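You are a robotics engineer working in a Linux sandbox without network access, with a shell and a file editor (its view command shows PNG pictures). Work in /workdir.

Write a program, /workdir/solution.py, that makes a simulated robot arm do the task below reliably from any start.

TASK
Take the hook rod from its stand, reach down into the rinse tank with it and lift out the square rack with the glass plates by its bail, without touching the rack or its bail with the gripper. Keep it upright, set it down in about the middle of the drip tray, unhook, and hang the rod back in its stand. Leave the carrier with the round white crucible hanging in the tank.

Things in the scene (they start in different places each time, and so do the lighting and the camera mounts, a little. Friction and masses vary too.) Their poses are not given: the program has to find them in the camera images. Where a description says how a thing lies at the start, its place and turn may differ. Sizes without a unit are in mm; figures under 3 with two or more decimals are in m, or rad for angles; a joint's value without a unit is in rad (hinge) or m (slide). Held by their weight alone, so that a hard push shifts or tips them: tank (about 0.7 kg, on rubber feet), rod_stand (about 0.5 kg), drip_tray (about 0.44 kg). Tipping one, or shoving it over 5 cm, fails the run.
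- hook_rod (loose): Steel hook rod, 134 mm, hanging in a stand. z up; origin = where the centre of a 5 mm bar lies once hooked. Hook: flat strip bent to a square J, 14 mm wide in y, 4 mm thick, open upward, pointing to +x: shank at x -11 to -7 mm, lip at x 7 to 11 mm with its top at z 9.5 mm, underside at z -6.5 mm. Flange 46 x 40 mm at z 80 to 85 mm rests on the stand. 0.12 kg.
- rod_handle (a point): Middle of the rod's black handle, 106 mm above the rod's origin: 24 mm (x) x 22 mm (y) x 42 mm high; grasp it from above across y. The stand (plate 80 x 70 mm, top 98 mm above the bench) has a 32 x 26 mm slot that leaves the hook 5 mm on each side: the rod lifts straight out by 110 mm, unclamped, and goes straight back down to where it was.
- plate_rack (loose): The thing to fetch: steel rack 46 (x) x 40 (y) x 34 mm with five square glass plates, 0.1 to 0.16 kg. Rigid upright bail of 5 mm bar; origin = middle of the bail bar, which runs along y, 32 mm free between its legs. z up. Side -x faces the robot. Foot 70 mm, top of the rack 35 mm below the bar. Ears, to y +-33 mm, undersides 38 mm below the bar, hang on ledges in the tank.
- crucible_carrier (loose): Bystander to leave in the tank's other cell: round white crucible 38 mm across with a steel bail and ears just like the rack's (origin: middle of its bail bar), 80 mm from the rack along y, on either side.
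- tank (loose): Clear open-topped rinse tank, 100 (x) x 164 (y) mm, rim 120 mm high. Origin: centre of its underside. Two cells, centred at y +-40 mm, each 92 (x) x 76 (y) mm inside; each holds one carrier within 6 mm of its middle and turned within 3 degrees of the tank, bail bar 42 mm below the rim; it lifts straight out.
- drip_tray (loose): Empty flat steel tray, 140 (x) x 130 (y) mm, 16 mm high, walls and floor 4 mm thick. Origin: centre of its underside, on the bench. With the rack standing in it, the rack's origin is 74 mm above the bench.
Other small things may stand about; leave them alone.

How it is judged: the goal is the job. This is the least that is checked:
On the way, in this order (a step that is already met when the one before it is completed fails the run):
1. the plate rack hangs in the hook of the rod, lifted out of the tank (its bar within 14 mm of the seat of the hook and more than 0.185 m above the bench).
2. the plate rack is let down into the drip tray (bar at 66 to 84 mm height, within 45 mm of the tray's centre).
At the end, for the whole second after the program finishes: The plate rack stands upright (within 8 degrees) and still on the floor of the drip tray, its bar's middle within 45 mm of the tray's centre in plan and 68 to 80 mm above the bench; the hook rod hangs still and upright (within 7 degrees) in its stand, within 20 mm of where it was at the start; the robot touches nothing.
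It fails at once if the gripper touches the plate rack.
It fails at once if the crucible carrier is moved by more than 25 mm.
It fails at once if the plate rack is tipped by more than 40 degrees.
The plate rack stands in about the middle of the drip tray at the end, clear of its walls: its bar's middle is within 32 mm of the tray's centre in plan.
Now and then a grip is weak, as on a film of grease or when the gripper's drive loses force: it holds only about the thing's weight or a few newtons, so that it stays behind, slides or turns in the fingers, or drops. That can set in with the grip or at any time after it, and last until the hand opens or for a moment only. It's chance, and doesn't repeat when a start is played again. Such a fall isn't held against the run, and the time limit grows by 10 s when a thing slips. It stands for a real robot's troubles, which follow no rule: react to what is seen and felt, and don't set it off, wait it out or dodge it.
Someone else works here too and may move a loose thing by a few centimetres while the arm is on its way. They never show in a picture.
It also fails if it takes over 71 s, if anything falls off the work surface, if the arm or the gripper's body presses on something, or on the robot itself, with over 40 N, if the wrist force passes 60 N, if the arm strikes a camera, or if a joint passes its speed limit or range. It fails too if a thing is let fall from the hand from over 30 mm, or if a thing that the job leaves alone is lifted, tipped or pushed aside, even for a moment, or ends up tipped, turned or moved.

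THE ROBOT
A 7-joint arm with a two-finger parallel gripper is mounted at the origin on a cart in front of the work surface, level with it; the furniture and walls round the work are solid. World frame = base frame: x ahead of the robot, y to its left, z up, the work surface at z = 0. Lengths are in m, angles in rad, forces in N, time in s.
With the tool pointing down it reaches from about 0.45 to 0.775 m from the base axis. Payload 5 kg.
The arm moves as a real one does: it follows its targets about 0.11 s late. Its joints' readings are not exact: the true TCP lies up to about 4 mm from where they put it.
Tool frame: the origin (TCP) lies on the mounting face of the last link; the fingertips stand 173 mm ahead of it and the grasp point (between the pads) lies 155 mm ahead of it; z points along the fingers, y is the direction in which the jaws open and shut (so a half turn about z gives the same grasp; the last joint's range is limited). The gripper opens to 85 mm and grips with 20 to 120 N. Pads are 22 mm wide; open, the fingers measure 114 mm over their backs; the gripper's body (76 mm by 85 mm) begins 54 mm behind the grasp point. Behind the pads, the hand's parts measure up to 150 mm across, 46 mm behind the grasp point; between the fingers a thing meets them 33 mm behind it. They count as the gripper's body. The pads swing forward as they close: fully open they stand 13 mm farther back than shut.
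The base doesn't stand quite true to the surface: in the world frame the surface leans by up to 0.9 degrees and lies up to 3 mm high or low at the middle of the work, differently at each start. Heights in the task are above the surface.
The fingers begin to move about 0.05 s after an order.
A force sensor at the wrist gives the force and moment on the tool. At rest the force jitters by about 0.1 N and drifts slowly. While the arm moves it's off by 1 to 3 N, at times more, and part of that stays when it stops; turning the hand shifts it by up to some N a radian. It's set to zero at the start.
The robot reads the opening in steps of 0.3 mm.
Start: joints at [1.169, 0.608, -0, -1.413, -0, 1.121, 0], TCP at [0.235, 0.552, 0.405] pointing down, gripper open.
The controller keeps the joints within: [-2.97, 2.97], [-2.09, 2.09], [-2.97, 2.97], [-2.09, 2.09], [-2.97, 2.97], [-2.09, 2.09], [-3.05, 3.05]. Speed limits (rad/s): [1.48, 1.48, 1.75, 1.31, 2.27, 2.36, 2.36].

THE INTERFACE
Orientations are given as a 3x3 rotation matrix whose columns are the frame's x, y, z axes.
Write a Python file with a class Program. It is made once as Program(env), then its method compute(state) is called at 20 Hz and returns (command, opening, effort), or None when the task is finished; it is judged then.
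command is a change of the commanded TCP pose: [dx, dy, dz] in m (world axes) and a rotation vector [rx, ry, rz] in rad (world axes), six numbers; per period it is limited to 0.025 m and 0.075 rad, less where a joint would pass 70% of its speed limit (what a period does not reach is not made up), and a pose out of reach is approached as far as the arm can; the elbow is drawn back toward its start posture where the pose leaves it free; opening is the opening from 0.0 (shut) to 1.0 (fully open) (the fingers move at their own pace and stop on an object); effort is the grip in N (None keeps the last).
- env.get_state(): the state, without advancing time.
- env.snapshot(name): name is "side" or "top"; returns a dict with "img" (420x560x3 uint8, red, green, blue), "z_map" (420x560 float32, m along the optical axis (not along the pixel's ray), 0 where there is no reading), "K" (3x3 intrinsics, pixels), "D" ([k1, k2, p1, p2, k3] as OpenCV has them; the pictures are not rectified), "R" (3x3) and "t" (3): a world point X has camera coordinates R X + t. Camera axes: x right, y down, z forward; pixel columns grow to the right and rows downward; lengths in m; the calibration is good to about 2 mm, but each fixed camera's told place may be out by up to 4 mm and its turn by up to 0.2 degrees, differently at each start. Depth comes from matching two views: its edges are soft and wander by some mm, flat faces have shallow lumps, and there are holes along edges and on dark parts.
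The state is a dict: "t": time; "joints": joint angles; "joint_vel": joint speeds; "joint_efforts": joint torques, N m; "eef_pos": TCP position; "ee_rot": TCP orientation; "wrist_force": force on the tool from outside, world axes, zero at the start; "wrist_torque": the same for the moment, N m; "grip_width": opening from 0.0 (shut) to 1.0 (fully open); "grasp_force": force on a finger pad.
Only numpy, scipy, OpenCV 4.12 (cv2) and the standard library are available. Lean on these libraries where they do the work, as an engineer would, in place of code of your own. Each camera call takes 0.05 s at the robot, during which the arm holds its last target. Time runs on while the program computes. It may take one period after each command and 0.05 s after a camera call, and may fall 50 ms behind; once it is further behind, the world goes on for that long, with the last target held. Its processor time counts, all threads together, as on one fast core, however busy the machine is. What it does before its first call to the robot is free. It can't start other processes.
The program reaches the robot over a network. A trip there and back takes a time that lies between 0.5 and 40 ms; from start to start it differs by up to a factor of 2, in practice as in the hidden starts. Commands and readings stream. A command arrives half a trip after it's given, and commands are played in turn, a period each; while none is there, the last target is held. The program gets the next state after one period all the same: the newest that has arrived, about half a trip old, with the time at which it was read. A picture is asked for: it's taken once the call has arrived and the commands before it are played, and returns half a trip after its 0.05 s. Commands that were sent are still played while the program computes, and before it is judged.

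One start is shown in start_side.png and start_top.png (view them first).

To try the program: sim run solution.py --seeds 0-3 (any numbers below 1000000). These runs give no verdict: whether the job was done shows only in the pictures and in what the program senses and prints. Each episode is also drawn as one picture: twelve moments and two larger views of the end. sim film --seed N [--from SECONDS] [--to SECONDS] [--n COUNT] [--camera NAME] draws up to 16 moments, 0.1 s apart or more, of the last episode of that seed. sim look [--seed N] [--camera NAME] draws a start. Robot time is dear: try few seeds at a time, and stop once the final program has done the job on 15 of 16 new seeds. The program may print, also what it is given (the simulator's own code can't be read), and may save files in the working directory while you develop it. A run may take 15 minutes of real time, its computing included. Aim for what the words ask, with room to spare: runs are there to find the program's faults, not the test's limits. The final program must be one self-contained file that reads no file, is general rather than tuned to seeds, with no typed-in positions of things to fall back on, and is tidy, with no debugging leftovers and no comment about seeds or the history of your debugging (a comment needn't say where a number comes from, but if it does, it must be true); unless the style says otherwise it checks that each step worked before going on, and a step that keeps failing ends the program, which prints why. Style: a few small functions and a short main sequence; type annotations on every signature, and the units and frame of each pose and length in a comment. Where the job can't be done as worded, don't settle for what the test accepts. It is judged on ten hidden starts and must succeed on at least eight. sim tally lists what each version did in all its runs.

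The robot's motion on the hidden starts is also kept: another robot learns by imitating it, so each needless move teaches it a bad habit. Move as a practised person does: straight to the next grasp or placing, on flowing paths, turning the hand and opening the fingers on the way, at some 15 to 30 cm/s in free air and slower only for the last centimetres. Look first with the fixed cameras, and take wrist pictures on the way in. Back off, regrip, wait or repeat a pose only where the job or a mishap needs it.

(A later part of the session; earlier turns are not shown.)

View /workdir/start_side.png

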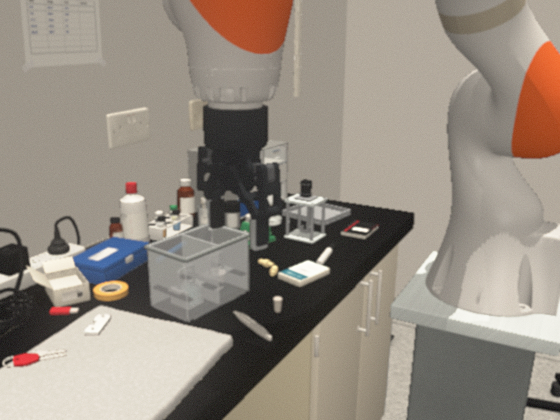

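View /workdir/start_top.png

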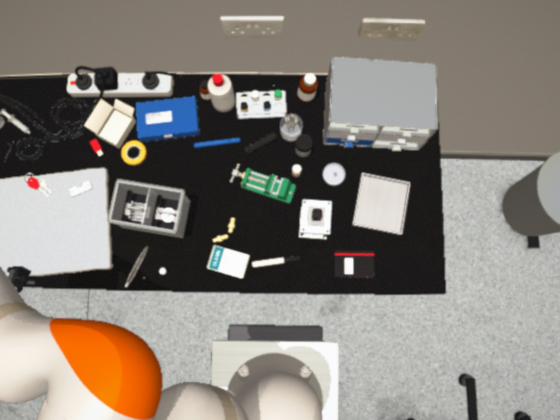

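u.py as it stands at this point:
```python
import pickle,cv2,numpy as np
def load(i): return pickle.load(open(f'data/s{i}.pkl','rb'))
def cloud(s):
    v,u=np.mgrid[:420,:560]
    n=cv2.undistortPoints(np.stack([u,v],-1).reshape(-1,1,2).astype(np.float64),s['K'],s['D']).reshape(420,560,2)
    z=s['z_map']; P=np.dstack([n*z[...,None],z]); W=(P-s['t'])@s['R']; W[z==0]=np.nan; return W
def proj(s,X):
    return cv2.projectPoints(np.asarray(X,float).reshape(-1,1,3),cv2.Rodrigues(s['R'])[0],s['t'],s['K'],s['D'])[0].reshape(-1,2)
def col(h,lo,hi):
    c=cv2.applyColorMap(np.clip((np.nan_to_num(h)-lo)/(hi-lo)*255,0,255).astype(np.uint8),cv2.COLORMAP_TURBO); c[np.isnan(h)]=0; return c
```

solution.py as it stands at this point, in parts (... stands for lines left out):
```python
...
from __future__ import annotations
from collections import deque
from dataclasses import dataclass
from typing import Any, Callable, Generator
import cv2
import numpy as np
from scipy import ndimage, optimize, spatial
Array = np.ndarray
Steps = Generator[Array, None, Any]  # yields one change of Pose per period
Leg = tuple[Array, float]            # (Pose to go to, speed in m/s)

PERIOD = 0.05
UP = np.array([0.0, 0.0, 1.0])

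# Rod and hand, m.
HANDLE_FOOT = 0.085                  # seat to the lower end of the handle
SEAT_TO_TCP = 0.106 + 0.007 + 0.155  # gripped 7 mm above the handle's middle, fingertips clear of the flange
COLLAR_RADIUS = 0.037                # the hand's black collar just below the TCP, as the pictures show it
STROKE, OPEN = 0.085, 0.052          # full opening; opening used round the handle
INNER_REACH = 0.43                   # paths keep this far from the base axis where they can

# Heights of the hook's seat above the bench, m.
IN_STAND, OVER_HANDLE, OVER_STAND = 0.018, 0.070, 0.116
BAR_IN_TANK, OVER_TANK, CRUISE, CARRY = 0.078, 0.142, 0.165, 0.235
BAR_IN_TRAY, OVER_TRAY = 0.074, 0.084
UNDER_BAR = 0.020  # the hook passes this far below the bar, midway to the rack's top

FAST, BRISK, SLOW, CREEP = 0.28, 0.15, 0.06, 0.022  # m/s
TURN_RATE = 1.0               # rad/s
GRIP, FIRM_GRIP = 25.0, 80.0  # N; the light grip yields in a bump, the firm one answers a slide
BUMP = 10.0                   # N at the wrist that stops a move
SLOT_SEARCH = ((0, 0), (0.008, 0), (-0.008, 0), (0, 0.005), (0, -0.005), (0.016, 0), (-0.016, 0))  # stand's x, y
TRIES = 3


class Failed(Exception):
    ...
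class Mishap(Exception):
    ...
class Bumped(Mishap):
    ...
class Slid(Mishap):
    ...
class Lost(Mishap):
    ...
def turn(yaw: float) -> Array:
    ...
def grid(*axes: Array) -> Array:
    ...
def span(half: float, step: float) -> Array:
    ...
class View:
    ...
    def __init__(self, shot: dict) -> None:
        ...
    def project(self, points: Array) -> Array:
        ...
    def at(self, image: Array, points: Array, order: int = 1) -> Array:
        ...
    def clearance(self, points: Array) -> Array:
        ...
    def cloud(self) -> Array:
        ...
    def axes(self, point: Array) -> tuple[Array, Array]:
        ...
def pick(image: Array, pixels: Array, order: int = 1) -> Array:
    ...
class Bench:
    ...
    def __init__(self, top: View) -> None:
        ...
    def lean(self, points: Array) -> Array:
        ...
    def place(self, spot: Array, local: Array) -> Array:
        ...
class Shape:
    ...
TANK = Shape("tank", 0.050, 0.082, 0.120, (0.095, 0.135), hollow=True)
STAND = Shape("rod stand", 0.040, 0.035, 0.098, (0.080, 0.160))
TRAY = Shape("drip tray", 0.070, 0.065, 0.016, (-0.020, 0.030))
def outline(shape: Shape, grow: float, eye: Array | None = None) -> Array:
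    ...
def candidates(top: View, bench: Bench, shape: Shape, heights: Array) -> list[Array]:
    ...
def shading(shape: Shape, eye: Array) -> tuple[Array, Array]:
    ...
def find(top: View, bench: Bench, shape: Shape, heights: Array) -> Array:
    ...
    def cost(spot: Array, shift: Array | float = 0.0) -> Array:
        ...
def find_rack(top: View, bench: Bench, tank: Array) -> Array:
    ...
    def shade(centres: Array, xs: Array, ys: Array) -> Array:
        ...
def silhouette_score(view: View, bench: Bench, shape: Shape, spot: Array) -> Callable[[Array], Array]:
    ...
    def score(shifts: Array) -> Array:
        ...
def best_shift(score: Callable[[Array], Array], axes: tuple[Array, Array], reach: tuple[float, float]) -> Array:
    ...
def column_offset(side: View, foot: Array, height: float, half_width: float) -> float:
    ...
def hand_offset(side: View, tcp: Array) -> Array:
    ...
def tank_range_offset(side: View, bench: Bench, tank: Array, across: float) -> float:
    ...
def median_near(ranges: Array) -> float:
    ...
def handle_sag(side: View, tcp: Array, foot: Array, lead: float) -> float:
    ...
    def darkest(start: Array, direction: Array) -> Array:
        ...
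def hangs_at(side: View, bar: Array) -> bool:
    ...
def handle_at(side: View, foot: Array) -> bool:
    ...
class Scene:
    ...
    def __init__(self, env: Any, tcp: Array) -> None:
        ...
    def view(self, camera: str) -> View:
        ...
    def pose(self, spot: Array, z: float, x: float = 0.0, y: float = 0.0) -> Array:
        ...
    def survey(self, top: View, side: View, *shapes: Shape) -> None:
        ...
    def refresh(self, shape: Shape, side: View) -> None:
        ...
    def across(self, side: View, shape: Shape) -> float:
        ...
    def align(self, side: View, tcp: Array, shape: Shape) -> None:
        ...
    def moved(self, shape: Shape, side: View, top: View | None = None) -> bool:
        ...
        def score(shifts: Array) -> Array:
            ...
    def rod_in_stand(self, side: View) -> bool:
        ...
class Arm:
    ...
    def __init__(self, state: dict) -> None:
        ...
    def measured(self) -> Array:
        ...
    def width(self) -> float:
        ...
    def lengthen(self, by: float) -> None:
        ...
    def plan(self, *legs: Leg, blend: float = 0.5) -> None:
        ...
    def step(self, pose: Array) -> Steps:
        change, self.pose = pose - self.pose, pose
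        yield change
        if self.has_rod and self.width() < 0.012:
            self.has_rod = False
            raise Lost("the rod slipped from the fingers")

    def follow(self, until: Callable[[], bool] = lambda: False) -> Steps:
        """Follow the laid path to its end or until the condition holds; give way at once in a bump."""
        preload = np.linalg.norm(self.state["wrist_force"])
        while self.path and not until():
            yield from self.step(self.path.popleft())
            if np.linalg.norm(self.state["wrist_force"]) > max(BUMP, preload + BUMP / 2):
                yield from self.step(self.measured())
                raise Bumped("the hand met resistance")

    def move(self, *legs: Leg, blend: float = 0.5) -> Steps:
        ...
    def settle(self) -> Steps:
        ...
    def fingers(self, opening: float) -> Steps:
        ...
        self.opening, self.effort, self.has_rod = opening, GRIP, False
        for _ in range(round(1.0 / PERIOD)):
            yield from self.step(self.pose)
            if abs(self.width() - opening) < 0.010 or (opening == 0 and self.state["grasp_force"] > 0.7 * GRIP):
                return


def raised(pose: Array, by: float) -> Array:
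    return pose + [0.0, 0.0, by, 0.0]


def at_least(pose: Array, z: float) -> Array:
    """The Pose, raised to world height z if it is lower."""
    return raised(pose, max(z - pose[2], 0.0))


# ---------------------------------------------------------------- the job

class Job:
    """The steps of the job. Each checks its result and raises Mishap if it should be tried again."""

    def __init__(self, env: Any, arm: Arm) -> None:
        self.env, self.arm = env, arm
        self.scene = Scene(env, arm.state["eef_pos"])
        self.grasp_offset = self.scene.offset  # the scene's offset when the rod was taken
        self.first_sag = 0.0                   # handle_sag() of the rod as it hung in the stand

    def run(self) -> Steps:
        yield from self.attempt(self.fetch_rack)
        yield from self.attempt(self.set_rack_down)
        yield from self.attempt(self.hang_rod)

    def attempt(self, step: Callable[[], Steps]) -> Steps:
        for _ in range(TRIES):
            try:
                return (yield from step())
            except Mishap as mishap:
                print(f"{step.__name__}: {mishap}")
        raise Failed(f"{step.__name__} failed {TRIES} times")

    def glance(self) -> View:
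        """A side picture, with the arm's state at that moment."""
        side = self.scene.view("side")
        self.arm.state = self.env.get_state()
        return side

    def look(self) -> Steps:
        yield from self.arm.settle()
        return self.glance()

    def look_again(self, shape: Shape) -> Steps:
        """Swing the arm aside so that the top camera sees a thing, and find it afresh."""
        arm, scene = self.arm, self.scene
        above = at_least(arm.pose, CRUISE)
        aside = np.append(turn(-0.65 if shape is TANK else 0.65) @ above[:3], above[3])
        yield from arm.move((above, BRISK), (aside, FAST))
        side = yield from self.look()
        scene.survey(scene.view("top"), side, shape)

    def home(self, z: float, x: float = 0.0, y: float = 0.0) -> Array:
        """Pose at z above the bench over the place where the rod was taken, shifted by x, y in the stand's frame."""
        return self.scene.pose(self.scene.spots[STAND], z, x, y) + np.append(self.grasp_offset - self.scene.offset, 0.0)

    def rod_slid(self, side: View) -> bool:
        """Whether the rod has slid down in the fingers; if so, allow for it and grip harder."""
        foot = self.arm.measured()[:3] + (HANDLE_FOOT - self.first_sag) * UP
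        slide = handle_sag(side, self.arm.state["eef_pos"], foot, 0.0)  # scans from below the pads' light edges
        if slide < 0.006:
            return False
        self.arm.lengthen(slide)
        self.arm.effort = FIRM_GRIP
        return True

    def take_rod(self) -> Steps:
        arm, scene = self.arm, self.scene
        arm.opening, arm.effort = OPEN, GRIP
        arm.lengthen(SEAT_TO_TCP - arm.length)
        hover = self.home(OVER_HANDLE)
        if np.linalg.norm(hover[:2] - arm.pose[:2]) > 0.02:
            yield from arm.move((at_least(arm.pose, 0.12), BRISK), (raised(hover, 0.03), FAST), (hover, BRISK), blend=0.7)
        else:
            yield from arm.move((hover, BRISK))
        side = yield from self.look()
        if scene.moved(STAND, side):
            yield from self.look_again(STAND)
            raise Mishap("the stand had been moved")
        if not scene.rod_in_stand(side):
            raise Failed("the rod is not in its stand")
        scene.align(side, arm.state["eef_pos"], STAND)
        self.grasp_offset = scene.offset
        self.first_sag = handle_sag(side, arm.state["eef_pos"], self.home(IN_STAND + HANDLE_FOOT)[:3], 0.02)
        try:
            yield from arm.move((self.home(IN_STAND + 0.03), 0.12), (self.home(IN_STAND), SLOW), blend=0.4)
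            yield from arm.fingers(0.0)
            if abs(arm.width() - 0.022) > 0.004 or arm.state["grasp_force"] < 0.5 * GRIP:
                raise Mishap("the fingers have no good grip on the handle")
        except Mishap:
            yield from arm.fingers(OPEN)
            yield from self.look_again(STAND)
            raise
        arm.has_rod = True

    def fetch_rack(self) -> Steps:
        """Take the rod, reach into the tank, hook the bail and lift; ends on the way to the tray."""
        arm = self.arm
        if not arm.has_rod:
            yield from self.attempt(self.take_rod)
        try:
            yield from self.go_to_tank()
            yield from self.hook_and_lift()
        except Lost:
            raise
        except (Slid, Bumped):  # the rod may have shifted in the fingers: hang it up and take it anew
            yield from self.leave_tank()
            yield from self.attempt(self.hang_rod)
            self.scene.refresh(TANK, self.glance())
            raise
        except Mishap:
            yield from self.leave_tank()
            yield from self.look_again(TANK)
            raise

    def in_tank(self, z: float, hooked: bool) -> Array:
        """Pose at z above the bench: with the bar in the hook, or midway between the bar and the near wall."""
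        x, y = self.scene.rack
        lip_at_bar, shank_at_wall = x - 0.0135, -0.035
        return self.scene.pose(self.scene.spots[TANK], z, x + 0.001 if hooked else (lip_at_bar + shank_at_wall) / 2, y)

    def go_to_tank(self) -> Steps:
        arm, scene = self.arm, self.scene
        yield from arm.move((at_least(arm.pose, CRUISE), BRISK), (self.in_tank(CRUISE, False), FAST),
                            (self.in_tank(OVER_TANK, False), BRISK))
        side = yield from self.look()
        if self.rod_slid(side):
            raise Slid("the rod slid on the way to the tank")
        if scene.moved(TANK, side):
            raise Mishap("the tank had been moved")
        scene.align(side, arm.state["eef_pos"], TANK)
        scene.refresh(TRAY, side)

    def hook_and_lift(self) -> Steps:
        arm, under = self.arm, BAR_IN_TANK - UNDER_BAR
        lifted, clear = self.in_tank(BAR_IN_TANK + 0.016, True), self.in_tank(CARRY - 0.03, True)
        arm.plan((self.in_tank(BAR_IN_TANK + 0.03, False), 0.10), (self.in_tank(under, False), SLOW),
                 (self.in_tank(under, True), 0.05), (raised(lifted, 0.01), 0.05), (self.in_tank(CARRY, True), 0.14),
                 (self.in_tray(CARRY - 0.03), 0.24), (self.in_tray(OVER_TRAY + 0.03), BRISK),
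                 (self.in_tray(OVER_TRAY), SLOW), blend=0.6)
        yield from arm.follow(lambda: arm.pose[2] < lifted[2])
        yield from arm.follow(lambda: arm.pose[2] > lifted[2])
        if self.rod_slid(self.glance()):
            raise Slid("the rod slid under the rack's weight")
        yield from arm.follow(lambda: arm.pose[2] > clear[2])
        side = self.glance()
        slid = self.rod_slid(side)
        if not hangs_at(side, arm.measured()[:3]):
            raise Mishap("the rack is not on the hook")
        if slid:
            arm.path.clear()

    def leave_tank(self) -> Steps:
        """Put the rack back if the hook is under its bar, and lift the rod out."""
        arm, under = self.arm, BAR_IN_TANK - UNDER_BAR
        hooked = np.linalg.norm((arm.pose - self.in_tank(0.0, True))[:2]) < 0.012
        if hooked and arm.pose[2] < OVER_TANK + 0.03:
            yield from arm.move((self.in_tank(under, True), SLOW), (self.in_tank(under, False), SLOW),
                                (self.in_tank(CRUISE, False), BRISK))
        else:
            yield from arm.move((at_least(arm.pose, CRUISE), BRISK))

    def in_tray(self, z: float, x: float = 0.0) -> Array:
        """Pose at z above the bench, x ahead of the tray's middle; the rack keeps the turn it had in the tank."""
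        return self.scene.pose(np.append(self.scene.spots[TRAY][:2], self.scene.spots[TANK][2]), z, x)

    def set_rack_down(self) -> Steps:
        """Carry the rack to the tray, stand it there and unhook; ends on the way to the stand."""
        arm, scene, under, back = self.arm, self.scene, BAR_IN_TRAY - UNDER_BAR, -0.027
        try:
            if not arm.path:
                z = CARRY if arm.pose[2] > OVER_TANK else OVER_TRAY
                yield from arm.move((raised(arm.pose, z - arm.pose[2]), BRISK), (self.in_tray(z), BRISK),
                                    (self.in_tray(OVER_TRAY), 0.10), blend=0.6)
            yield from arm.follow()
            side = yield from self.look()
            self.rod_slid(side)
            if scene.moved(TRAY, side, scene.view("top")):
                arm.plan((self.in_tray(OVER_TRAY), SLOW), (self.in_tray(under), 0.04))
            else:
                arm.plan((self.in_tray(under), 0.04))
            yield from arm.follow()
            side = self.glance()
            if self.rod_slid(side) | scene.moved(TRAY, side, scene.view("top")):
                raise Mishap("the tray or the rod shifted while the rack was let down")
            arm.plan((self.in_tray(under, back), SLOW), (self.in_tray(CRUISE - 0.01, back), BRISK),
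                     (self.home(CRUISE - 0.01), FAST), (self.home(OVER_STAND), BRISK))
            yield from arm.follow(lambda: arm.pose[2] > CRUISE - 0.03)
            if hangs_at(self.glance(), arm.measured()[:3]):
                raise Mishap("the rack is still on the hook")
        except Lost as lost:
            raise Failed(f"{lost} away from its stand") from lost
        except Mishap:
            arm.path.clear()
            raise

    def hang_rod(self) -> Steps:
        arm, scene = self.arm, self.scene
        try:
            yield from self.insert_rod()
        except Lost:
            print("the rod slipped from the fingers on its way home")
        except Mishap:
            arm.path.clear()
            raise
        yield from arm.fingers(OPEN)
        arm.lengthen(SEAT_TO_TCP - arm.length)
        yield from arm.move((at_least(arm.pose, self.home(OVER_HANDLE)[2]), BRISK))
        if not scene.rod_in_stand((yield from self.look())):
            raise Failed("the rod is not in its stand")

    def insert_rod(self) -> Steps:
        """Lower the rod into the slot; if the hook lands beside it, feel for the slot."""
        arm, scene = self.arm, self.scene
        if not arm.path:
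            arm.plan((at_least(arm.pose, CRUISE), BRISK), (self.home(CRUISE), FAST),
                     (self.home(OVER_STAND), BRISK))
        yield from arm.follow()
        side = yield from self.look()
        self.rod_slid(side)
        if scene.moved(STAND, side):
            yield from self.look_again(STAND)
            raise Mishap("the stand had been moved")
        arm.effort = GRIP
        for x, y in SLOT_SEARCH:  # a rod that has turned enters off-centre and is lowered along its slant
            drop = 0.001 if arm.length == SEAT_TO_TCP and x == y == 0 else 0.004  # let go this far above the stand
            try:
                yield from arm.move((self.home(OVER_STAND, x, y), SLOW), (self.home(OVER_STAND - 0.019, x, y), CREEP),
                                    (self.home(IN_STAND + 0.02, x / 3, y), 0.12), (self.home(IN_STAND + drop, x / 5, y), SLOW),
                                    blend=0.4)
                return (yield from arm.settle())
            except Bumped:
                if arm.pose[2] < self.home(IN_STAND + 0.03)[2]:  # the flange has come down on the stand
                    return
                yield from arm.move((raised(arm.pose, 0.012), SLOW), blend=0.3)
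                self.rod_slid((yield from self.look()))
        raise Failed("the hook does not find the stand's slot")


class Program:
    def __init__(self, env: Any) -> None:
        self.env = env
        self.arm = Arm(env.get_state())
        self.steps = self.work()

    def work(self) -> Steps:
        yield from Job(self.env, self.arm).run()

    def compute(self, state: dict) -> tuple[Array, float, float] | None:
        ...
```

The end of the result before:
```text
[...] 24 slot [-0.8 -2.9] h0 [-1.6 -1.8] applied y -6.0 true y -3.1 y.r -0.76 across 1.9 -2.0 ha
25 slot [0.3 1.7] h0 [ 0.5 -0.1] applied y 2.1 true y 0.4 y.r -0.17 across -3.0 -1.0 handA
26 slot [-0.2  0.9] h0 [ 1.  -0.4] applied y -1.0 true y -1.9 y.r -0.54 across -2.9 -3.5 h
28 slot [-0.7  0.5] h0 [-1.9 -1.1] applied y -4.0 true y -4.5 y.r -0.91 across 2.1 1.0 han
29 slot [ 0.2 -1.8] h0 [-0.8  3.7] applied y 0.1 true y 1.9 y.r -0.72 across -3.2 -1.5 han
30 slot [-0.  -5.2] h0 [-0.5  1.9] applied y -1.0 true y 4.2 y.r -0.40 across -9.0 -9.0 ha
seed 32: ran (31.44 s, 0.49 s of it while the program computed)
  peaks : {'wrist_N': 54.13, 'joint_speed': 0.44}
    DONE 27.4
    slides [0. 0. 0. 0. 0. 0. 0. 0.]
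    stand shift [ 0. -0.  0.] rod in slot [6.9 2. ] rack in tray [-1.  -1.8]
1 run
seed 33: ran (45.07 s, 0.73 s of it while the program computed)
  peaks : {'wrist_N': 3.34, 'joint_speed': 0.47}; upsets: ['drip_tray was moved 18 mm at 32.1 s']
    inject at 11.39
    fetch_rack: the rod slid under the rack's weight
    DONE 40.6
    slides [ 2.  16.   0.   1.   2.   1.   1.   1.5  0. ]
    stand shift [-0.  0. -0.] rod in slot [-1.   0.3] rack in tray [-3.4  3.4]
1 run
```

```bash
cd /workdir; cat > a10.py <<'E'
from u import *
import solution as S,glob
def fr(side,bar):
    right,_=side.axes(bar); body=S.grid(S.span(.016,.002),np.arange(-.068,-.036,.002)).reshape(-1,2)
    return np.mean(np.abs(side.clearance(bar+body[:,:1]*right+body[:,1:]*S.UP))<.05)
for f in sorted(glob.glob('data/[de]*.pkl')):
    sh=pickle.load(open(f,'rb'))[1]; o=[]
    for n,st,d in sh[3:]:
        p=st['eef_pos']-.268*S.UP
        if n=='side' and np.abs(st['joint_vel']).max()>.05 and p[2]>.11: o.append('%s z%.3f %.2f'%('tank' if p[1]>.05 else 'tray',p[2],fr(S.View(d),p)))
    print(f,o)
E
python3 a10.py
```

```text
data/d10.pkl ['tank z0.203 0.71']
data/d11.pkl ['tank z0.200 0.95']
data/d12.pkl ['tank z0.198 0.84']
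data/d13.pkl ['tank z0.201 0.79']
data/d14.pkl ['tank z0.203 0.72']
data/d15.pkl ['tank z0.201 0.73']
data/d16.pkl ['tank z0.204 0.91']
data/d17.pkl ['tank z0.199 0.86']
data/d18.pkl ['tank z0.200 0.94']
data/d19.pkl ['tank z0.202 0.86']
data/d20.pkl ['tank z0.203 0.96']
data/d21.pkl ['tank z0.204 0.71']
data/d4.pkl ['tank z0.199 0.70']
data/d5.pkl ['tank z0.202 0.93']
data/d6.pkl ['tank z0.202 0.87']
data/d7.pkl ['tank z0.200 0.90', 'tray z0.127 0.19']
data/d8.pkl ['tank z0.204 0.91']
data/d9.pkl ['tank z0.202 0.53']
data/e22.pkl ['tank z0.202 0.85', 'tray z0.130 0.00', 'tank z0.200 0.00']
data/e23.pkl ['tank z0.203 0.78', 'tray z0.131 0.00', 'tank z0.200 0.00']
data/e24.pkl ['tank z0.206 0.84', 'tray z0.130 0.00', 'tank z0.200 0.00']
data/e25.pkl ['tank z0.200 0.92', 'tray z0.131 0.00', 'tank z0.200 0.00']
data/e26.pkl ['tank z0.204 0.43', 'tray z0.131 0.00', 'tank z0.200 0.00']
data/e27.pkl ['tank z0.200 0.00']
data/e28.pkl ['tank z0.204 0.74', 'tray z0.140 0.00', 'tank z0.200 0.00']
data/e29.pkl ['tank z0.195 0.64', 'tray z0.126 0.00', 'tank z0.200 0.00']
data/e30.pkl ['tank z0.199 0.00', 'tank z0.200 0.91', 'tray z0.130 0.00', 'tank z0.200 0.00']
data/e31.pkl ['tank z0.203 0.79', 'tray z0.132 0.00', 'tank z0.200 0.00']
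data/e32.pkl ['tank z0.201 0.85', 'tray z0.135 0.00', 'tank z0.200 0.00']
data/e33.pkl ['tank z0.200 0.60', 'tray z0.131 0.00', 'tank z0.200 0.00']
```

```bash
cd /workdir; python3 - <<'E'
s=open('solution.py').read()
def rep(a,b):
    global s
    assert s.count(a)==1,a
    s=s.replace(a,b)
rep("GRIP, FIRM_GRIP = 25.0, 80.0","GRIP, FIRM_GRIP = 20.0, 80.0")
rep('''    def follow(self, until''','''    def follow(self, until''')
rep(s[s.index("class Job:"):s.index("class Program:")],'''class Job:
    """The steps of the job. Each checks its result and raises Mishap if it should be tried again.

    A step may end with part of its path still laid, so that the motion flows on into the next step.
    """

    def __init__(self, env: Any, arm: Arm) -> None:
        self.env, self.arm = env, arm
        self.scene = Scene(env, arm.state["eef_pos"])
        self.grasp_offset = self.scene.offset  # the scene's offset when the rod was taken
        self.first_sag = 0.0                   # handle_sag() of the rod as it hung in the stand

    def run(self) -> Steps:
        yield from self.attempt(self.fetch_rack)
        yield from self.attempt(self.deliver_rack)
        yield from self.attempt(self.hang_rod)

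    def attempt(self, step: Callable[[], Steps]) -> Steps:
        for _ in range(TRIES):
            try:
                return (yield from step())
            except Mishap as mishap:
                self.arm.path.clear()
                print(f"{step.__name__}: {mishap}")
        raise Failed(f"{step.__name__} failed {TRIES} times")

    # Poses at height z above the bench.

    def home(self, z: float, x: float = 0.0, y: float = 0.0) -> Array:
        """Over the place where the rod was taken, shifted by x, y in the stand's frame."""
        return self.scene.pose(self.scene.spots[STAND], z, x, y) + np.append(self.grasp_offset - self.scene.offset, 0.0)

    def in_tank(self, z: float, hooked: bool) -> Array:
        """In line with the rack's bar if hooked, else midway between the bar and the near wall."""
        x, y = self.scene.rack
        lip_at_bar, shank_at_wall = x - 0.0135, -0.035
        return self.scene.pose(self.scene.spots[TANK], z, x + 0.001 if hooked else (lip_at_bar + shank_at_wall) / 2, y)

    def in_tray(self, z: float, x: float = 0.0) -> Array:
        """x ahead of the tray's middle in the rack's frame; the rack keeps the turn it had in the tank."""
        return self.scene.pose(np.append(self.scene.spots[TRAY][:2], self.scene.spots[TANK][2]), z, x)

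    # Looking.

    def glance(self) -> View:
        """A side picture; the arm's state is brought up to that moment."""
        side = self.scene.view("side")
        self.arm.state = self.env.get_state()
        return side

    def look(self) -> Steps:
        """A side picture with the arm at rest."""
        yield from self.arm.settle()
        return self.glance()

    def look_again(self, shape: Shape) -> Steps:
        """Swing the arm aside so that the top camera sees the tank or the stand, and find it afresh."""
        above = at_least(self.arm.pose, CRUISE)
        aside = np.append(turn(-0.65 if shape is TANK else 0.65) @ above[:3], above[3])
        yield from self.arm.move((above, BRISK), (aside, FAST))
        side = yield from self.look()
        self.scene.survey(self.scene.view("top"), side, shape)

    def confirm_place(self, shape: Shape, side: View) -> Steps:
        if self.scene.moved(shape, side):
            yield from self.look_again(shape)
            raise Mishap(f"the {shape.name} had been moved")

    def rod_slid(self, side: View) -> bool:
        """Whether the rod has slid down in the fingers; if so, allow for it and grip harder."""
        foot = self.arm.measured()[:3] + (HANDLE_FOOT - self.first_sag) * UP
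        slide = handle_sag(side, self.arm.state["eef_pos"], foot, 0.0)  # scans from below the pads' light edges
        if slide < 0.006:
            return False
        self.arm.lengthen(slide)
        self.arm.effort = FIRM_GRIP
        return True

    # Stand to tank.

    def fetch_rack(self) -> Steps:
        """Take the rod, reach into the tank, hook the bail and lift; ends on the way to the tray."""
        if not self.arm.has_rod:
            yield from self.attempt(self.take_rod)
        try:
            yield from self.go_to_tank()
            yield from self.hook_and_lift()
        except (Slid, Bumped):  # the rod no longer sits as it was gripped: hang it up and take it anew
            self.arm.path.clear()
            yield from self.attempt(self.hang_rod)
            self.scene.refresh(TANK, self.glance())
            raise

    def take_rod(self) -> Steps:
        arm, scene = self.arm, self.scene
        arm.opening, arm.effort = OPEN, GRIP
        arm.lengthen(SEAT_TO_TCP - arm.length)
        hover = self.home(OVER_HANDLE)
        if np.linalg.norm(hover[:2] - arm.pose[:2]) > 0.02:
            yield from arm.move((at_least(arm.pose, 0.12), BRISK), (raised(hover, 0.03), FAST), (hover, BRISK), blend=0.7)
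        else:
            yield from arm.move((hover, BRISK))
        side = yield from self.look()
        yield from self.confirm_place(STAND, side)
        if not scene.rod_in_stand(side):
            raise Failed("the rod is not in its stand")
        scene.align(side, arm.state["eef_pos"], STAND)
        self.grasp_offset = scene.offset
        self.first_sag = handle_sag(side, arm.state["eef_pos"], self.home(IN_STAND + HANDLE_FOOT)[:3], 0.02)
        try:
            yield from arm.move((self.home(IN_STAND + 0.03), 0.12), (self.home(IN_STAND), SLOW), blend=0.4)
            yield from arm.fingers(0.0)
            if abs(arm.width() - HANDLE_WIDTH) > 0.004 or arm.state["grasp_force"] < 0.5 * GRIP:
                raise Mishap("the fingers have no good grip on the handle")
        except Mishap:
            yield from arm.fingers(OPEN)
            raise
        arm.has_rod = True

    def go_to_tank(self) -> Steps:
        arm, scene = self.arm, self.scene
        yield from arm.move((at_least(arm.pose, CRUISE), BRISK), (self.in_tank(CRUISE, False), FAST),
                            (self.in_tank(OVER_TANK, False), BRISK))
        side = yield from self.look()
        if self.rod_slid(side):
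            raise Slid("the rod slid on the way to the tank")
        yield from self.confirm_place(TANK, side)
        scene.align(side, arm.state["eef_pos"], TANK)
        scene.refresh(TRAY, side)

    def hook_and_lift(self) -> Steps:
        arm, under = self.arm, BAR_IN_TANK - UNDER_BAR
        loaded, clear = self.in_tank(BAR_IN_TANK + 0.016, True), self.in_tank(CARRY - 0.03, True)
        arm.plan((self.in_tank(BAR_IN_TANK + 0.03, False), 0.10), (self.in_tank(under, False), SLOW),
                 (self.in_tank(under, True), 0.05), (raised(loaded, 0.01), 0.05), (self.in_tank(CARRY, True), 0.14),
                 (self.in_tray(CARRY - 0.03), 0.24), (self.in_tray(OVER_TRAY + 0.03), BRISK),
                 (self.in_tray(OVER_TRAY), SLOW), blend=0.6)
        try:
            yield from arm.follow(lambda: arm.pose[2] < loaded[2])
            yield from arm.follow(lambda: arm.pose[2] > loaded[2])
            if self.rod_slid(self.glance()):
                raise Slid("the rod slid under the rack's weight")
            yield from arm.follow(lambda: arm.pose[2] > clear[2])
        except (Slid, Bumped):
            if np.linalg.norm((arm.pose - loaded)[:2]) < 0.016:  # the lip is under the bar: put the rack back
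                yield from arm.move((self.in_tank(under, True), SLOW), (self.in_tank(under, False), SLOW))
            raise
        side = self.glance()
        if self.rod_slid(side):
            arm.path.clear()
        if not hangs_at(side, arm.measured()[:3]):
            yield from self.look_again(TANK)
            raise Mishap("the rack is not on the hook")

    # Tank to tray.

    def deliver_rack(self) -> Steps:
        """Carry the rack to the tray, stand it there and unhook; ends on the way to the stand."""
        try:
            yield from self.lower_rack()
            yield from self.unhook()
        except Lost as lost:
            raise Failed(f"{lost} between tank and tray") from lost

    def lower_rack(self) -> Steps:
        """The tray can be moved at the last moment: check it just before the rack touches down, and after."""
        arm, scene = self.arm, self.scene
        if not arm.path:
            z = CARRY if arm.pose[2] > CRUISE else OVER_TRAY
            arm.plan((at_least(arm.pose, z), BRISK), (self.in_tray(z), BRISK), (self.in_tray(OVER_TRAY), 0.10), blend=0.6)
        yield from arm.follow()
        side = yield from self.look()
        slid, moved = self.rod_slid(side), scene.moved(TRAY, side, scene.view("top"))
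        centre = [(at_least(arm.pose, self.in_tray(OVER_TRAY)[2]), SLOW)] if slid and moved else []
        centre += [(self.in_tray(OVER_TRAY), SLOW)] if moved else []
        yield from arm.move(*centre, (self.in_tray(BAR_IN_TRAY - UNDER_BAR), 0.04))
        side = self.glance()
        slid, moved = self.rod_slid(side), scene.moved(TRAY, side, scene.view("top"))
        if moved:
            raise Mishap("the tray was moved as the rack came down")

    def unhook(self) -> Steps:
        arm, back, z = self.arm, -0.027, CRUISE - 0.01
        arm.plan((self.in_tray(BAR_IN_TRAY - UNDER_BAR, back), SLOW), (self.in_tray(z, back), BRISK),
                 (self.home(z), FAST), (self.home(OVER_STAND), BRISK))
        yield from arm.follow(lambda: arm.pose[2] > z - 0.02)
        if hangs_at(self.glance(), arm.measured()[:3]):
            raise Mishap("the rack is still on the hook")

    # Back to the stand.

    def hang_rod(self) -> Steps:
        arm = self.arm
        try:
            yield from self.go_to_stand()
            yield from self.insert_rod()
        except Lost as lost:  # it may have dropped into the slot
            print(f"hang_rod: {lost}")
        yield from arm.fingers(OPEN)
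        arm.lengthen(SEAT_TO_TCP - arm.length)
        yield from arm.move((at_least(arm.pose, self.home(OVER_HANDLE)[2]), BRISK))
        if not self.scene.rod_in_stand((yield from self.look())):
            raise Failed("the rod is not in its stand")

    def go_to_stand(self) -> Steps:
        arm = self.arm
        if not arm.path:
            arm.plan((at_least(arm.pose, CRUISE), BRISK), (self.home(CRUISE), FAST), (self.home(OVER_STAND), BRISK))
        yield from arm.follow()
        side = yield from self.look()
        self.rod_slid(side)
        yield from self.confirm_place(STAND, side)

    def insert_rod(self) -> Steps:
        """Lower the rod into the slot; if the hook lands beside it, feel for the slot."""
        arm = self.arm
        arm.effort = GRIP
        for x, y in SLOT_SEARCH:  # a rod that has turned in the fingers is lowered along its slant
            drop = 0.001 if arm.length == SEAT_TO_TCP and x == y == 0 else 0.004  # let go this far above the stand
            try:
                yield from arm.move((self.home(OVER_STAND, x, y), SLOW), (self.home(OVER_STAND - 0.019, x, y), CREEP),
                                    (self.home(IN_STAND + 0.02, x / 3, y), 0.12),
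                                    (self.home(IN_STAND + drop, x / 5, y), SLOW), blend=0.4)
                return (yield from arm.settle())
            except Bumped:
                if arm.pose[2] < self.home(IN_STAND + 0.03)[2]:  # the flange has come down on the stand
                    return
                yield from arm.move((raised(arm.pose, 0.012), SLOW), blend=0.3)
        raise Failed("the hook does not find the stand's slot")


''')
rep('''        slid, moved = self.rod_slid(side), scene.moved(TRAY, side, scene.view("top"))
        centre = [(at_least(arm.pose, self.in_tray(OVER_TRAY)[2]), SLOW)] if slid and moved else []
        centre += [(self.in_tray(OVER_TRAY), SLOW)] if moved else []
        yield from arm.move(*centre, (self.in_tray(BAR_IN_TRAY - UNDER_BAR), 0.04))
        side = self.glance()
        slid, moved = self.rod_slid(side), scene.moved(TRAY, side, scene.view("top"))
        if moved:
''','''        self.rod_slid(side)
        recentre = []
        if scene.moved(TRAY, side, scene.view("top")):
            over = self.in_tray(OVER_TRAY)
            recentre = [(at_least(arm.pose, over[2]), SLOW), (over, SLOW)]
        yield from arm.move(*recentre, (self.in_tray(BAR_IN_TRAY - UNDER_BAR), 0.04))
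        side = self.glance()
        slid = self.rod_slid(side)
        if scene.moved(TRAY, side, scene.view("top")) or slid:
''')
rep("the tray was moved as the rack came down","the tray or the rod shifted as the rack came down")
rep("HANDLE_FOOT = 0.085 ","HANDLE_WIDTH = 0.022                 # across the fingers\nHANDLE_FOOT = 0.085 ")
rep('''def raised(pose: Array, by: float) -> Array:
''','''def raised(pose: Array, by: float) -> Array:
    """The Pose, that much higher."""
''')
open('solution.py','w').write(s)
E
sed -n 1,470p solution.py; awk 'length>120' solution.py; wc -l solution.py
```

```text
"""Fetch the plate rack from the rinse tank with the hook rod, stand it in the drip tray, hang the rod back.

Units are m, rad, N and s. World frame = robot base. Heights ("z above the bench") follow the bench's lean.
  Spot: [x, y, yaw] of a thing on the bench, in the world frame as the top camera has it.
  Pose: [x, y, z, yaw] of the hook's seat (the rod's origin) in the world frame, rod upright.
The top camera finds the things. The arm hides whatever it works on from that camera, so the side camera
ties the hand to the things and makes the last checks.
"""
from __future__ import annotations

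from collections import deque
from dataclasses import dataclass
from typing import Any, Callable, Generator

import cv2
import numpy as np
from scipy import ndimage, optimize, spatial

Array = np.ndarray
Steps = Generator[Array, None, Any]  # yields one change of Pose per period
Leg = tuple[Array, float]            # (Pose to go to, speed in m/s)

PERIOD = 0.05
UP = np.array([0.0, 0.0, 1.0])

# Rod and hand, m.
HANDLE_WIDTH = 0.022                 # across the fingers
HANDLE_FOOT = 0.085                  # seat to the lower end of the handle
SEAT_TO_TCP = 0.106 + 0.007 + 0.155  # gripped 7 mm above the handle's middle, fingertips clear of the flange
COLLAR_RADIUS = 0.037                # the hand's black collar just below the TCP, as the pictures show it
STROKE, OPEN = 0.085, 0.052          # full opening; opening used round the handle
INNER_REACH = 0.43                   # paths keep this far from the base axis where they can

# Heights of the hook's seat above the bench, m.
IN_STAND, OVER_HANDLE, OVER_STAND = 0.018, 0.070, 0.116
BAR_IN_TANK, OVER_TANK, CRUISE, CARRY = 0.078, 0.142, 0.165, 0.235
BAR_IN_TRAY, OVER_TRAY = 0.074, 0.084
UNDER_BAR = 0.020  # the hook passes this far below the bar, midway to the rack's top

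FAST, BRISK, SLOW, CREEP = 0.28, 0.15, 0.06, 0.022  # m/s
TURN_RATE = 1.0               # rad/s
GRIP, FIRM_GRIP = 20.0, 80.0  # N; the light grip yields in a bump, the firm one answers a slide
BUMP = 10.0                   # N at the wrist that stops a move
SLOT_SEARCH = ((0, 0), (0.008, 0), (-0.008, 0), (0, 0.005), (0, -0.005), (0.016, 0), (-0.016, 0))  # stand's x, y
TRIES = 3


class Failed(Exception):
    """The job cannot go on; the message says why."""


class Mishap(Exception):
    """A step went wrong in a way that may be put right."""


class Bumped(Mishap):
    """The hand or the rod ran into something."""


class Slid(Mishap):
    """The rod has slid in the fingers and needs a new grip."""


class Lost(Mishap):
    """The rod is not in the fingers."""


def turn(yaw: float) -> Array:
    """Rotation matrix about the vertical."""
    c, s = np.cos(yaw), np.sin(yaw)
    return np.array([[c, -s, 0.0], [s, c, 0.0], [0.0, 0.0, 1.0]])


def grid(*axes: Array) -> Array:
    """All combinations of the values along each axis, as an array (..., number of axes)."""
    return np.stack(np.meshgrid(*axes, indexing="ij"), -1)


def span(half: float, step: float) -> Array:
    """Values from -half to half."""
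    return np.arange(-half, half + step / 2, step)


# ---------------------------------------------------------------- pictures

class View:
    """One picture with its calibration."""

    def __init__(self, shot: dict) -> None:
        self.rgb, self.depth = shot["img"], shot["z_map"]
        self.K, self.D, self.R, self.t = shot["K"], shot["D"], shot["R"], shot["t"]
        self.gray = cv2.GaussianBlur(cv2.cvtColor(self.rgb, cv2.COLOR_RGB2GRAY).astype(np.float32), (0, 0), 0.5)
        self.eye = -self.R.T @ self.t  # camera position, world

    def project(self, points: Array) -> Array:
        """Pixels (..., 2) of world points (..., 3). Written out: cv2.projectPoints is slowed by its Jacobian."""
        camera = points @ self.R.T + self.t
        x, y = camera[..., 0] / camera[..., 2], camera[..., 1] / camera[..., 2]
        k1, k2, p1, p2, k3 = self.D
        r2 = x * x + y * y
        radial = 1 + r2 * (k1 + r2 * (k2 + r2 * k3))
        u = x * radial + 2 * p1 * x * y + p2 * (r2 + 2 * x * x)
        v = y * radial + 2 * p2 * x * y + p1 * (r2 + 2 * y * y)
        return np.stack([u * self.K[0, 0] + self.K[0, 2], v * self.K[1, 1] + self.K[1, 2]], -1)

    def at(self, image: Array, points: Array, order: int = 1) -> Array:
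        """Values of an image where the world points (..., 3) appear."""
        return pick(image, self.project(points), order)

    def clearance(self, points: Array) -> Array:
        """How far behind each world point the seen surface lies (negative: it hides the point; nan: no reading)."""
        depth = self.at(self.depth, points, order=0)
        return np.where(depth > 0, depth - (points @ self.R[2] + self.t[2]), np.nan)

    def cloud(self) -> Array:
        """World point of every pixel (rows, columns, 3), nan without a reading."""
        pixels = grid(*(np.arange(n, dtype=np.float32) for n in self.depth.shape))[..., ::-1]
        rays = cv2.undistortPoints(pixels.reshape(-1, 1, 2), self.K, self.D).reshape(pixels.shape)
        depth = np.where(self.depth > 0, self.depth, np.nan)[..., None]
        return (np.dstack([rays * depth, depth]) - self.t) @ self.R

    def axes(self, point: Array) -> tuple[Array, Array]:
        """Level unit vectors (world) at a point: to the right in the picture, and away from the camera."""
        away = np.append(point[:2] - self.eye[:2], 0.0)
        away /= np.linalg.norm(away)
        return np.cross(away, UP), away


def pick(image: Array, pixels: Array, order: int = 1) -> Array:
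    """Interpolated values of an image at pixels (..., 2)."""
    return ndimage.map_coordinates(image, [pixels[..., 1], pixels[..., 0]], order=order, mode="nearest")


class Bench:
    """The work surface, fitted to the dark, low pixels of the top picture."""

    def __init__(self, top: View) -> None:
        cloud = top.cloud()
        bare = (np.abs(cloud[..., 2]) < 0.025) & (cv2.dilate(top.gray, np.ones((7, 7))) < 70)
        points = cloud[bare & (np.hypot(cloud[..., 0], cloud[..., 1]) < 0.85) & (cloud[..., 0] > 0.35)]
        if len(points) < 1000:
            raise Failed("the bench is not in view")
        self.middle = np.median(points[:, :2], axis=0)
        terms = np.c_[points[:, :2] - self.middle, np.ones(len(points))]
        keep = np.ones(len(points), bool)
        for _ in range(3):
            fit = np.linalg.lstsq(terms[keep], points[keep, 2], rcond=None)[0]
            miss = points[:, 2] - terms @ fit
            keep = np.abs(miss) < 2.5 * miss[keep].std()
        self.slope, self.depth_level = fit[:2], fit[2]
        self.level = self.depth_level / 2  # for the colour picture: the depth is about as unsure as the nominal z = 0

    def lean(self, points: Array) -> Array:
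        """World z of the surface under points (..., 2 or more)."""
        return (points[..., :2] - self.middle) @ self.slope

    def place(self, spot: Array, local: Array) -> Array:
        """World points of points (..., 3) given in the frame of a thing that stands at spot."""
        points = local @ turn(spot[2]).T + [spot[0], spot[1], 0.0]
        return points + self.lean(points)[..., None] * UP


# ---------------------------------------------------------------- finding things from above

@dataclass(frozen=True)
class Shape:
    """A thing's bounding box in its own frame, and how its top shows from above."""
    name: str
    half_x: float
    half_y: float
    height: float
    band: tuple[float, float]  # heights above the bench that the depth picture gives for its top
    hollow: bool = False       # only a rim is at that height


TANK = Shape("tank", 0.050, 0.082, 0.120, (0.095, 0.135), hollow=True)
STAND = Shape("rod stand", 0.040, 0.035, 0.098, (0.080, 0.160))
TRAY = Shape("drip tray", 0.070, 0.065, 0.016, (-0.020, 0.030))


def outline(shape: Shape, grow: float, eye: Array | None = None) -> Array:
    """Points (own frame) along the four upper edges, moved outward by grow.

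    Given a camera's place (own frame), the sides that face it give their lower edges instead: the silhouette.
    """
    along, half = np.linspace(-0.9, 0.9, 14), np.array([shape.half_x, shape.half_y])
    sides = []
    for normal in np.array([[1, 0], [-1, 0], [0, 1], [0, -1]]):
        z = 0.0 if eye is not None and normal @ eye[:2] > np.abs(normal) @ half else shape.height
        sides.append(np.c_[normal * (half + grow) + np.outer(along, normal[::-1] * half), np.full_like(along, z)])
    return np.concatenate(sides)


def candidates(top: View, bench: Bench, shape: Shape, heights: Array) -> list[Array]:
    """The few Spots, good to some mm and degrees, where the shape's plan best matches the pixels at its height."""
    cell = 0.004
    mask = (heights > shape.band[0]) & (heights < shape.band[1])
    if shape is TRAY:
        mask &= top.gray > 80
    plan = bench.place(np.zeros(3), grid(np.arange(0.22, 0.88, cell), span(0.62, cell), np.array([shape.height]))[:, :, 0])
    seen = top.at(mask.astype(np.float32), plan)
    patch, yaws, matches = grid(span(0.112, cell), span(0.112, cell)), np.radians(np.arange(-90, 90, 6)), []
    for yaw in yaws:
        outside = (np.abs(patch @ turn(yaw)[:2, :2]) - [shape.half_x, shape.half_y]).max(-1)
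        body = (outside > -0.008) & (outside < 0.006) if shape.hollow else outside < 0
        around = (outside < 0.018) & ~body
        matches.append(cv2.matchTemplate(seen, (body / body.sum() - around / around.sum()).astype(np.float32), cv2.TM_CCORR))
    match = np.max(matches, axis=0)
    peaks = np.argwhere((match == ndimage.maximum_filter(match, 21)) & (match > max(0.2, 0.7 * match.max())))
    peaks = sorted(map(tuple, peaks), key=lambda peak: -match[peak])[:4]
    return [np.append(plan[tuple(np.add(peak, len(patch) // 2))][:2], yaws[np.argmax([m[peak] for m in matches])])
            for peak in peaks]


def shading(shape: Shape, eye: Array) -> tuple[Array, Array]:
    """Points (own frame) that show the shape to a camera at eye, with weights: positive if light, negative if dark."""
    if shape.hollow:
        groups = [(outline(shape, -0.006), -1.0), (outline(shape, 0.0), 2.0), (outline(shape, 0.006), -1.0)]
    else:
        groups = [(outline(shape, -0.001, eye), 1.0), (outline(shape, 0.004, eye), -1.0)]
    if shape is STAND:  # four dark screw heads in the top plate
        screws = grid(np.array([-0.034, 0.034]), np.array([-0.029, 0.029]), np.array([shape.height])).reshape(-1, 3)
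        groups += [(screws, -0.5), (np.r_[screws * [0.85, 1, 1], screws * [1, 0.83, 1]], 0.5)]
    return (np.concatenate([points for points, _ in groups]),
            np.concatenate([np.full(len(points), weight / len(points)) for points, weight in groups]))


def find(top: View, bench: Bench, shape: Shape, heights: Array) -> Array:
    """The Spot that best lays the shape's shading on the picture; its x axis points away from the robot."""
    image = np.log(top.gray + 40)
    shifts = grid(span(0.008, 0.002), span(0.008, 0.002), np.zeros(1)).reshape(-1, 1, 3)

    def cost(spot: Array, shift: Array | float = 0.0) -> Array:
        points, weights = shading(shape, (top.eye - spot * [1, 1, 0]) @ turn(spot[2]))
        return -top.at(image, bench.place(spot, points) + bench.level * UP + shift) @ weights

    turns = np.radians(np.add.outer([0] if shape.hollow else [0, 90], span(12, 3))).ravel()
    starts = [spot + [0, 0, yaw] for spot in candidates(top, bench, shape, heights) for yaw in turns]
    costs = np.array([cost(start, shifts) for start in starts])
    if not starts or costs.min() > -0.3:
        raise Failed(f"the {shape.name} was not found")
    i, j = np.unravel_index(costs.argmin(), costs.shape)
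    start = starts[i] + shifts[j, 0]
    simplex = start + np.r_[np.zeros((1, 3)), np.diag([0.001, 0.001, 0.02])]
    x, y, yaw = optimize.minimize(cost, start, method="Nelder-Mead",
                                  options={"initial_simplex": simplex, "xatol": 2e-4, "fatol": 1e-4}).x
    return np.array([x, y, (yaw + np.pi / 2) % np.pi - np.pi / 2])


def find_rack(top: View, bench: Bench, tank: Array) -> Array:
    """[x, y] of the rack's bar in the tank's frame. Both carriers have the same ears; only the rack has corners."""
    image, level = np.log(top.gray + 20), np.array([0.042 + bench.level])

    def shade(centres: Array, xs: Array, ys: Array) -> Array:
        points = centres[:, None] + grid(np.array(xs), np.array(ys), level).reshape(-1, 3)
        return top.at(image, bench.place(tank, points)).mean(1)

    carriers = []
    for cell in (0.040, -0.040):
        centres = grid(span(0.012, 0.0005), cell + span(0.005, 0.0005), np.zeros(1)).reshape(-1, 3)
        side = -np.sign((top.eye[:2] - tank[:2]) @ turn(tank[2])[:2, 1] - cell)  # the ear that no wall hides
        length, width = side * np.linspace(0.023, 0.031, 5), span(0.011, 0.004)
        ear = (2 * shade(centres, [-0.0135, 0.0135], length) - 2 * shade(centres, [-0.0175, 0.0175], length)
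               + shade(centres, width, [side * 0.0315]) - shade(centres, width, [side * 0.0355]))
        centre = centres[[ear.argmax()]]
        corners = shade(centre, [-0.020, 0.019, 0.021], side * np.array([0.014, 0.016, 0.018]))
        carriers.append((float((corners - shade(centre, width, width))[0]), centre[0, :2]))
    crucible, rack = sorted(carriers, key=lambda carrier: carrier[0])
    if rack[0] - crucible[0] < 0.2:
        raise Failed("the rack cannot be told from the crucible")
    return rack[1]


# ---------------------------------------------------------------- measuring from the side

def silhouette_score(view: View, bench: Bench, shape: Shape, spot: Array) -> Callable[[Array], Array]:
    """A function that rates world shifts (n, 3) of a thing by how its silhouette stands out from the dark bench."""
    corners = bench.place(spot, grid(np.array([-1, 1]) * shape.half_x, np.array([-1, 1]) * shape.half_y,
                                     np.array([0, shape.height])).reshape(-1, 3))
    pixels = view.project(corners)
    hull = spatial.ConvexHull(pixels).vertices
    points, normals = [], []
    for a, b in zip(hull, np.roll(hull, -1)):
        edge = pixels[b] - pixels[a]
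        count = max(int(np.linalg.norm(edge) / 2.5), 1)
        points += list(np.linspace(corners[a], corners[b], count + 2)[1:-1])
        normals += [np.array([edge[1], -edge[0]]) / np.linalg.norm(edge)] * count
    points, normals = np.array(points), np.array(normals)
    image = np.log(np.clip(view.gray, 30, 130))

    def score(shifts: Array) -> Array:
        moved = points + shifts[:, None]
        where = view.project(moved)
        hidden = view.clearance(moved) < -0.15
        return np.where(hidden, 0.0, pick(image, where - normals) - pick(image, where + normals)).mean(1)

    return score


def best_shift(score: Callable[[Array], Array], axes: tuple[Array, Array], reach: tuple[float, float]) -> Array:
    """The best rated world shift within reach along two axes, searched coarse to fine."""
    best = np.zeros(3)
    for halves, step in ((reach, 0.004), ((0.004, 0.004), 0.0005)):
        shifts = best + grid(span(halves[0], step), span(halves[1], step)).reshape(-1, 2) @ np.array(axes)
        best = shifts[score(shifts).argmax()]
    return best


def column_offset(side: View, foot: Array, height: float, half_width: float) -> float:
    """How far to the right of foot (world) a black upright column of about this size is seen."""
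    right, _ = side.axes(foot)
    offsets = span(0.020, 0.00025)
    rows = foot + np.linspace(0, height, 10)[:, None, None] * UP + offsets[:, None] * right
    image = np.clip(side.gray, 0, 100)
    edges = (side.at(image, rows + sign * (half_width + 0.002) * right)
             - side.at(image, rows + sign * (half_width - 0.002) * right) for sign in (-1, 1))
    return float(np.mean([offsets[edge.mean(0).argmax()] for edge in edges]))


def hand_offset(side: View, tcp: Array) -> Array:
    """[right, away] of the hand's collar as seen, from where the joints put it."""
    right, away = side.axes(tcp)
    across = column_offset(side, tcp - 0.040 * UP, 0.028, COLLAR_RADIUS)
    face = grid(span(0.020, 0.002), np.arange(-0.048, -0.008, 0.002)).reshape(-1, 2)
    bulge = np.sqrt(COLLAR_RADIUS ** 2 - face[:, :1] ** 2)
    behind = side.clearance(tcp + (across + face[:, :1]) * right + face[:, 1:] * UP - bulge * away)
    return np.array([across, median_near(behind)])


def tank_range_offset(side: View, bench: Bench, tank: Array, across: float) -> float:
    """How much farther away the tank's walls are seen than its spot says, given that it is seen `across` to the right."""
    right, away = side.axes(tank)
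    facing = -np.sign(away @ turn(tank[2]))
    z = np.linspace(0.030, 0.090, 15)
    walls = (grid(facing[:1] * TANK.half_x, span(0.064, 0.004), z), grid(span(0.032, 0.004), facing[1:2] * TANK.half_y, z))
    wall = walls[np.abs(away @ turn(tank[2]))[:2].argmax()]  # the one seen most squarely
    return median_near(side.clearance(bench.place(tank, wall.reshape(-1, 3)) + across * right))


def median_near(ranges: Array) -> float:
    """Median of the range errors that belong to the expected surface; 0 if there are too few."""
    near = ranges[np.abs(ranges) < 0.03]
    return float(np.median(near)) if len(near) > 20 else 0.0


def handle_sag(side: View, tcp: Array, foot: Array, lead: float) -> float:
    """How far below foot (world) the black handle is seen to end, scanning down from `lead` above it.

    The top of the hand's collar serves as the mark, so that errors in the camera's pose drop out.
    """
    right, away = side.axes(tcp)
    lengths = np.arange(0.0, 0.075, 0.0005)
    across = (hand_offset(side, tcp)[0] + span(0.008, 0.002)[:, None]) * right

    def darkest(start: Array, direction: Array) -> Array:
        return side.at(side.gray, start + across + lengths[:, None, None] * direction).min(1)

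    collar = darkest(tcp - COLLAR_RADIUS * away - 0.025 * UP, UP)
    light = np.median(collar[:20]) + 30
    seen_higher = lengths[np.argmax(collar > light)] - 0.025
    handle = darkest(foot - 0.012 * away + (seen_higher + lead) * UP, -UP)
    return float(lengths[np.argmax(handle > light)] - lead)


def hangs_at(side: View, bar: Array) -> bool:
    """Whether the rack's body is seen below the given place of its bar (world)."""
    right, _ = side.axes(bar)
    body = grid(span(0.016, 0.002), np.arange(-0.068, -0.036, 0.002)).reshape(-1, 2)
    return bool(np.mean(np.abs(side.clearance(bar + body[:, :1] * right + body[:, 1:] * UP)) < 0.05) > 0.2)


def handle_at(side: View, foot: Array) -> bool:
    """Whether something black, and not just a dark background, stands on foot (world)."""
    right, _ = side.axes(foot)
    face = grid(span(0.004, 0.002), np.arange(0.014, 0.029, 0.002)).reshape(-1, 2)
    points = foot + face[:, :1] * right + face[:, 1:] * UP
    return bool(np.median(side.at(side.gray, points)) < 75 and np.mean(side.clearance(points) > 0.15) < 0.3)


class Scene:
    """Where the things are, and how the top camera's frame lies to the hand's."""

    def __init__(self, env: Any, tcp: Array) -> None:
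        self.env = env
        top, side = self.view("top"), self.view("side")
        self.bench = Bench(top)
        self.spots: dict[Shape, Array] = {}
        self.side_shift: dict[Shape, Array] = {}  # world shift at which the side camera sees each thing
        self.rack = np.zeros(2)                   # [x, y] of the bar in the tank's frame
        self.survey(top, side, TANK, STAND, TRAY)
        self.tank_range = tank_range_offset(side, self.bench, self.spots[TANK], self.across(side, TANK))
        self.hand_ranges: list[tuple[float, float]] = []  # (distance from the side camera, its range error)
        self.offset = np.zeros(3)                 # world; added to the top camera's places to get the robot's
        self.align(side, tcp, TANK)

    def view(self, camera: str) -> View:
        return View(self.env.snapshot(camera))

    def pose(self, spot: Array, z: float, x: float = 0.0, y: float = 0.0) -> Array:
        """Pose for the robot of the point (x, y, z above the bench) in the frame of a spot."""
        return np.append(self.bench.place(spot, np.array([x, y, z])) + self.offset, spot[2])

    def survey(self, top: View, side: View, *shapes: Shape) -> None:
        """Find things afresh from above and note how the side camera sees them."""
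        cloud = top.cloud()
        heights = cloud[..., 2] - self.bench.lean(cloud) - self.bench.depth_level
        for shape in shapes:
            spot = self.spots[shape] = find(top, self.bench, shape, heights)
            score = silhouette_score(side, self.bench, shape, spot)
            self.side_shift[shape] = best_shift(score, side.axes(spot), (0.016, 0.044))
        if TANK in shapes:
            self.rack = find_rack(top, self.bench, self.spots[TANK])

    def refresh(self, shape: Shape, side: View) -> None:
        """Survey a thing again, if the arm is clear of the top camera's view of it and its surroundings."""
        top = self.view("top")
        if not np.any(top.clearance(self.bench.place(self.spots[shape], outline(shape, 0.04))) < -0.25):
            self.survey(top, side, shape)

    def across(self, side: View, shape: Shape) -> float:
        """How far to the right of its spot the side camera sees a thing; the stand is judged by the rod's handle."""
        if shape is STAND:
            foot = self.bench.place(self.spots[STAND], (IN_STAND + HANDLE_FOOT) * UP)
            return column_offset(side, foot + 0.004 * UP, 0.030, 0.014)
        return float(self.side_shift[shape] @ side.axes(self.spots[shape])[0])

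    def align(self, side: View, tcp: Array, shape: Shape) -> None:
        """Update the offset from a side picture of the resting hand and the thing it is to work on."""
        hand_across, hand_range = hand_offset(side, tcp)
        self.hand_ranges.append((np.linalg.norm((tcp - side.eye)[:2]), hand_range))
        trend = np.polyfit(*zip(*self.hand_ranges), min(len(self.hand_ranges) - 1, 1))  # the error grows with range
        hand_range = np.polyval(trend, np.linalg.norm((self.spots[TANK] - side.eye)[:2]))
        right, away = side.axes(self.spots[shape])
        self.offset = (self.across(side, shape) - hand_across) * right + (self.tank_range - hand_range) * away

    def moved(self, shape: Shape, side: View, top: View | None = None) -> bool:
        """Whether a thing now fits clearly better somewhere else; its spot follows it there."""
        spot = self.spots[shape]
        from_side = silhouette_score(side, self.bench, shape, spot)
        from_top = silhouette_score(top, self.bench, shape, spot) if top else None

        def score(shifts: Array) -> Array:
            return from_side(shifts + self.side_shift[shape]) + (from_top(shifts) if from_top else 0.0)

        shift, stay = (best_shift(score, side.axes(spot), (reach, reach)) for reach in (0.056, 0.0))
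        if np.linalg.norm(shift) < 0.008 or score(shift[None])[0] - score(stay[None])[0] < 0.06:
            return False
        spot[:2] += shift[:2]
        return True

    def rod_in_stand(self, side: View) -> bool:
        foot = self.bench.place(self.spots[STAND], (IN_STAND + HANDLE_FOOT) * UP)
        return handle_at(side, foot + self.side_shift[STAND])


# ---------------------------------------------------------------- moving

class Arm:
    """Drives the hook's seat along smooth paths, tool pointing down."""

    def __init__(self, state: dict) -> None:
        self.state = state
        self.length = SEAT_TO_TCP    # seat to TCP, m
        self.pose = self.measured()  # as commanded
        self.opening, self.effort = STROKE, GRIP
        self.has_rod = False
        self.path: deque[Array] = deque()

    def measured(self) -> Array:
        """Pose by the joints' readings."""
    plan = bench.place(np.zeros(3), grid(np.arange(0.22, 0.88, cell), span(0.62, cell), np.array([shape.height]))[:, :, 0])
        matches.append(cv2.matchTemplate(seen, (body / body.sum() - around / around.sum()).astype(np.float32), cv2.TM_CCORR))
    """How much farther away the tank's walls are seen than its spot says, given that it is seen `across` to the right."""
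    walls = (grid(facing[:1] * TANK.half_x, span(0.064, 0.004), z), grid(span(0.032, 0.004), facing[1:2] * TANK.half_y, z))
            yield from arm.move((at_least(arm.pose, 0.12), BRISK), (raised(hover, 0.03), FAST), (hover, BRISK), blend=0.7)
            arm.plan((at_least(arm.pose, z), BRISK), (self.in_tray(z), BRISK), (self.in_tray(OVER_TRAY), 0.10), blend=0.6)
794 solution.py
```

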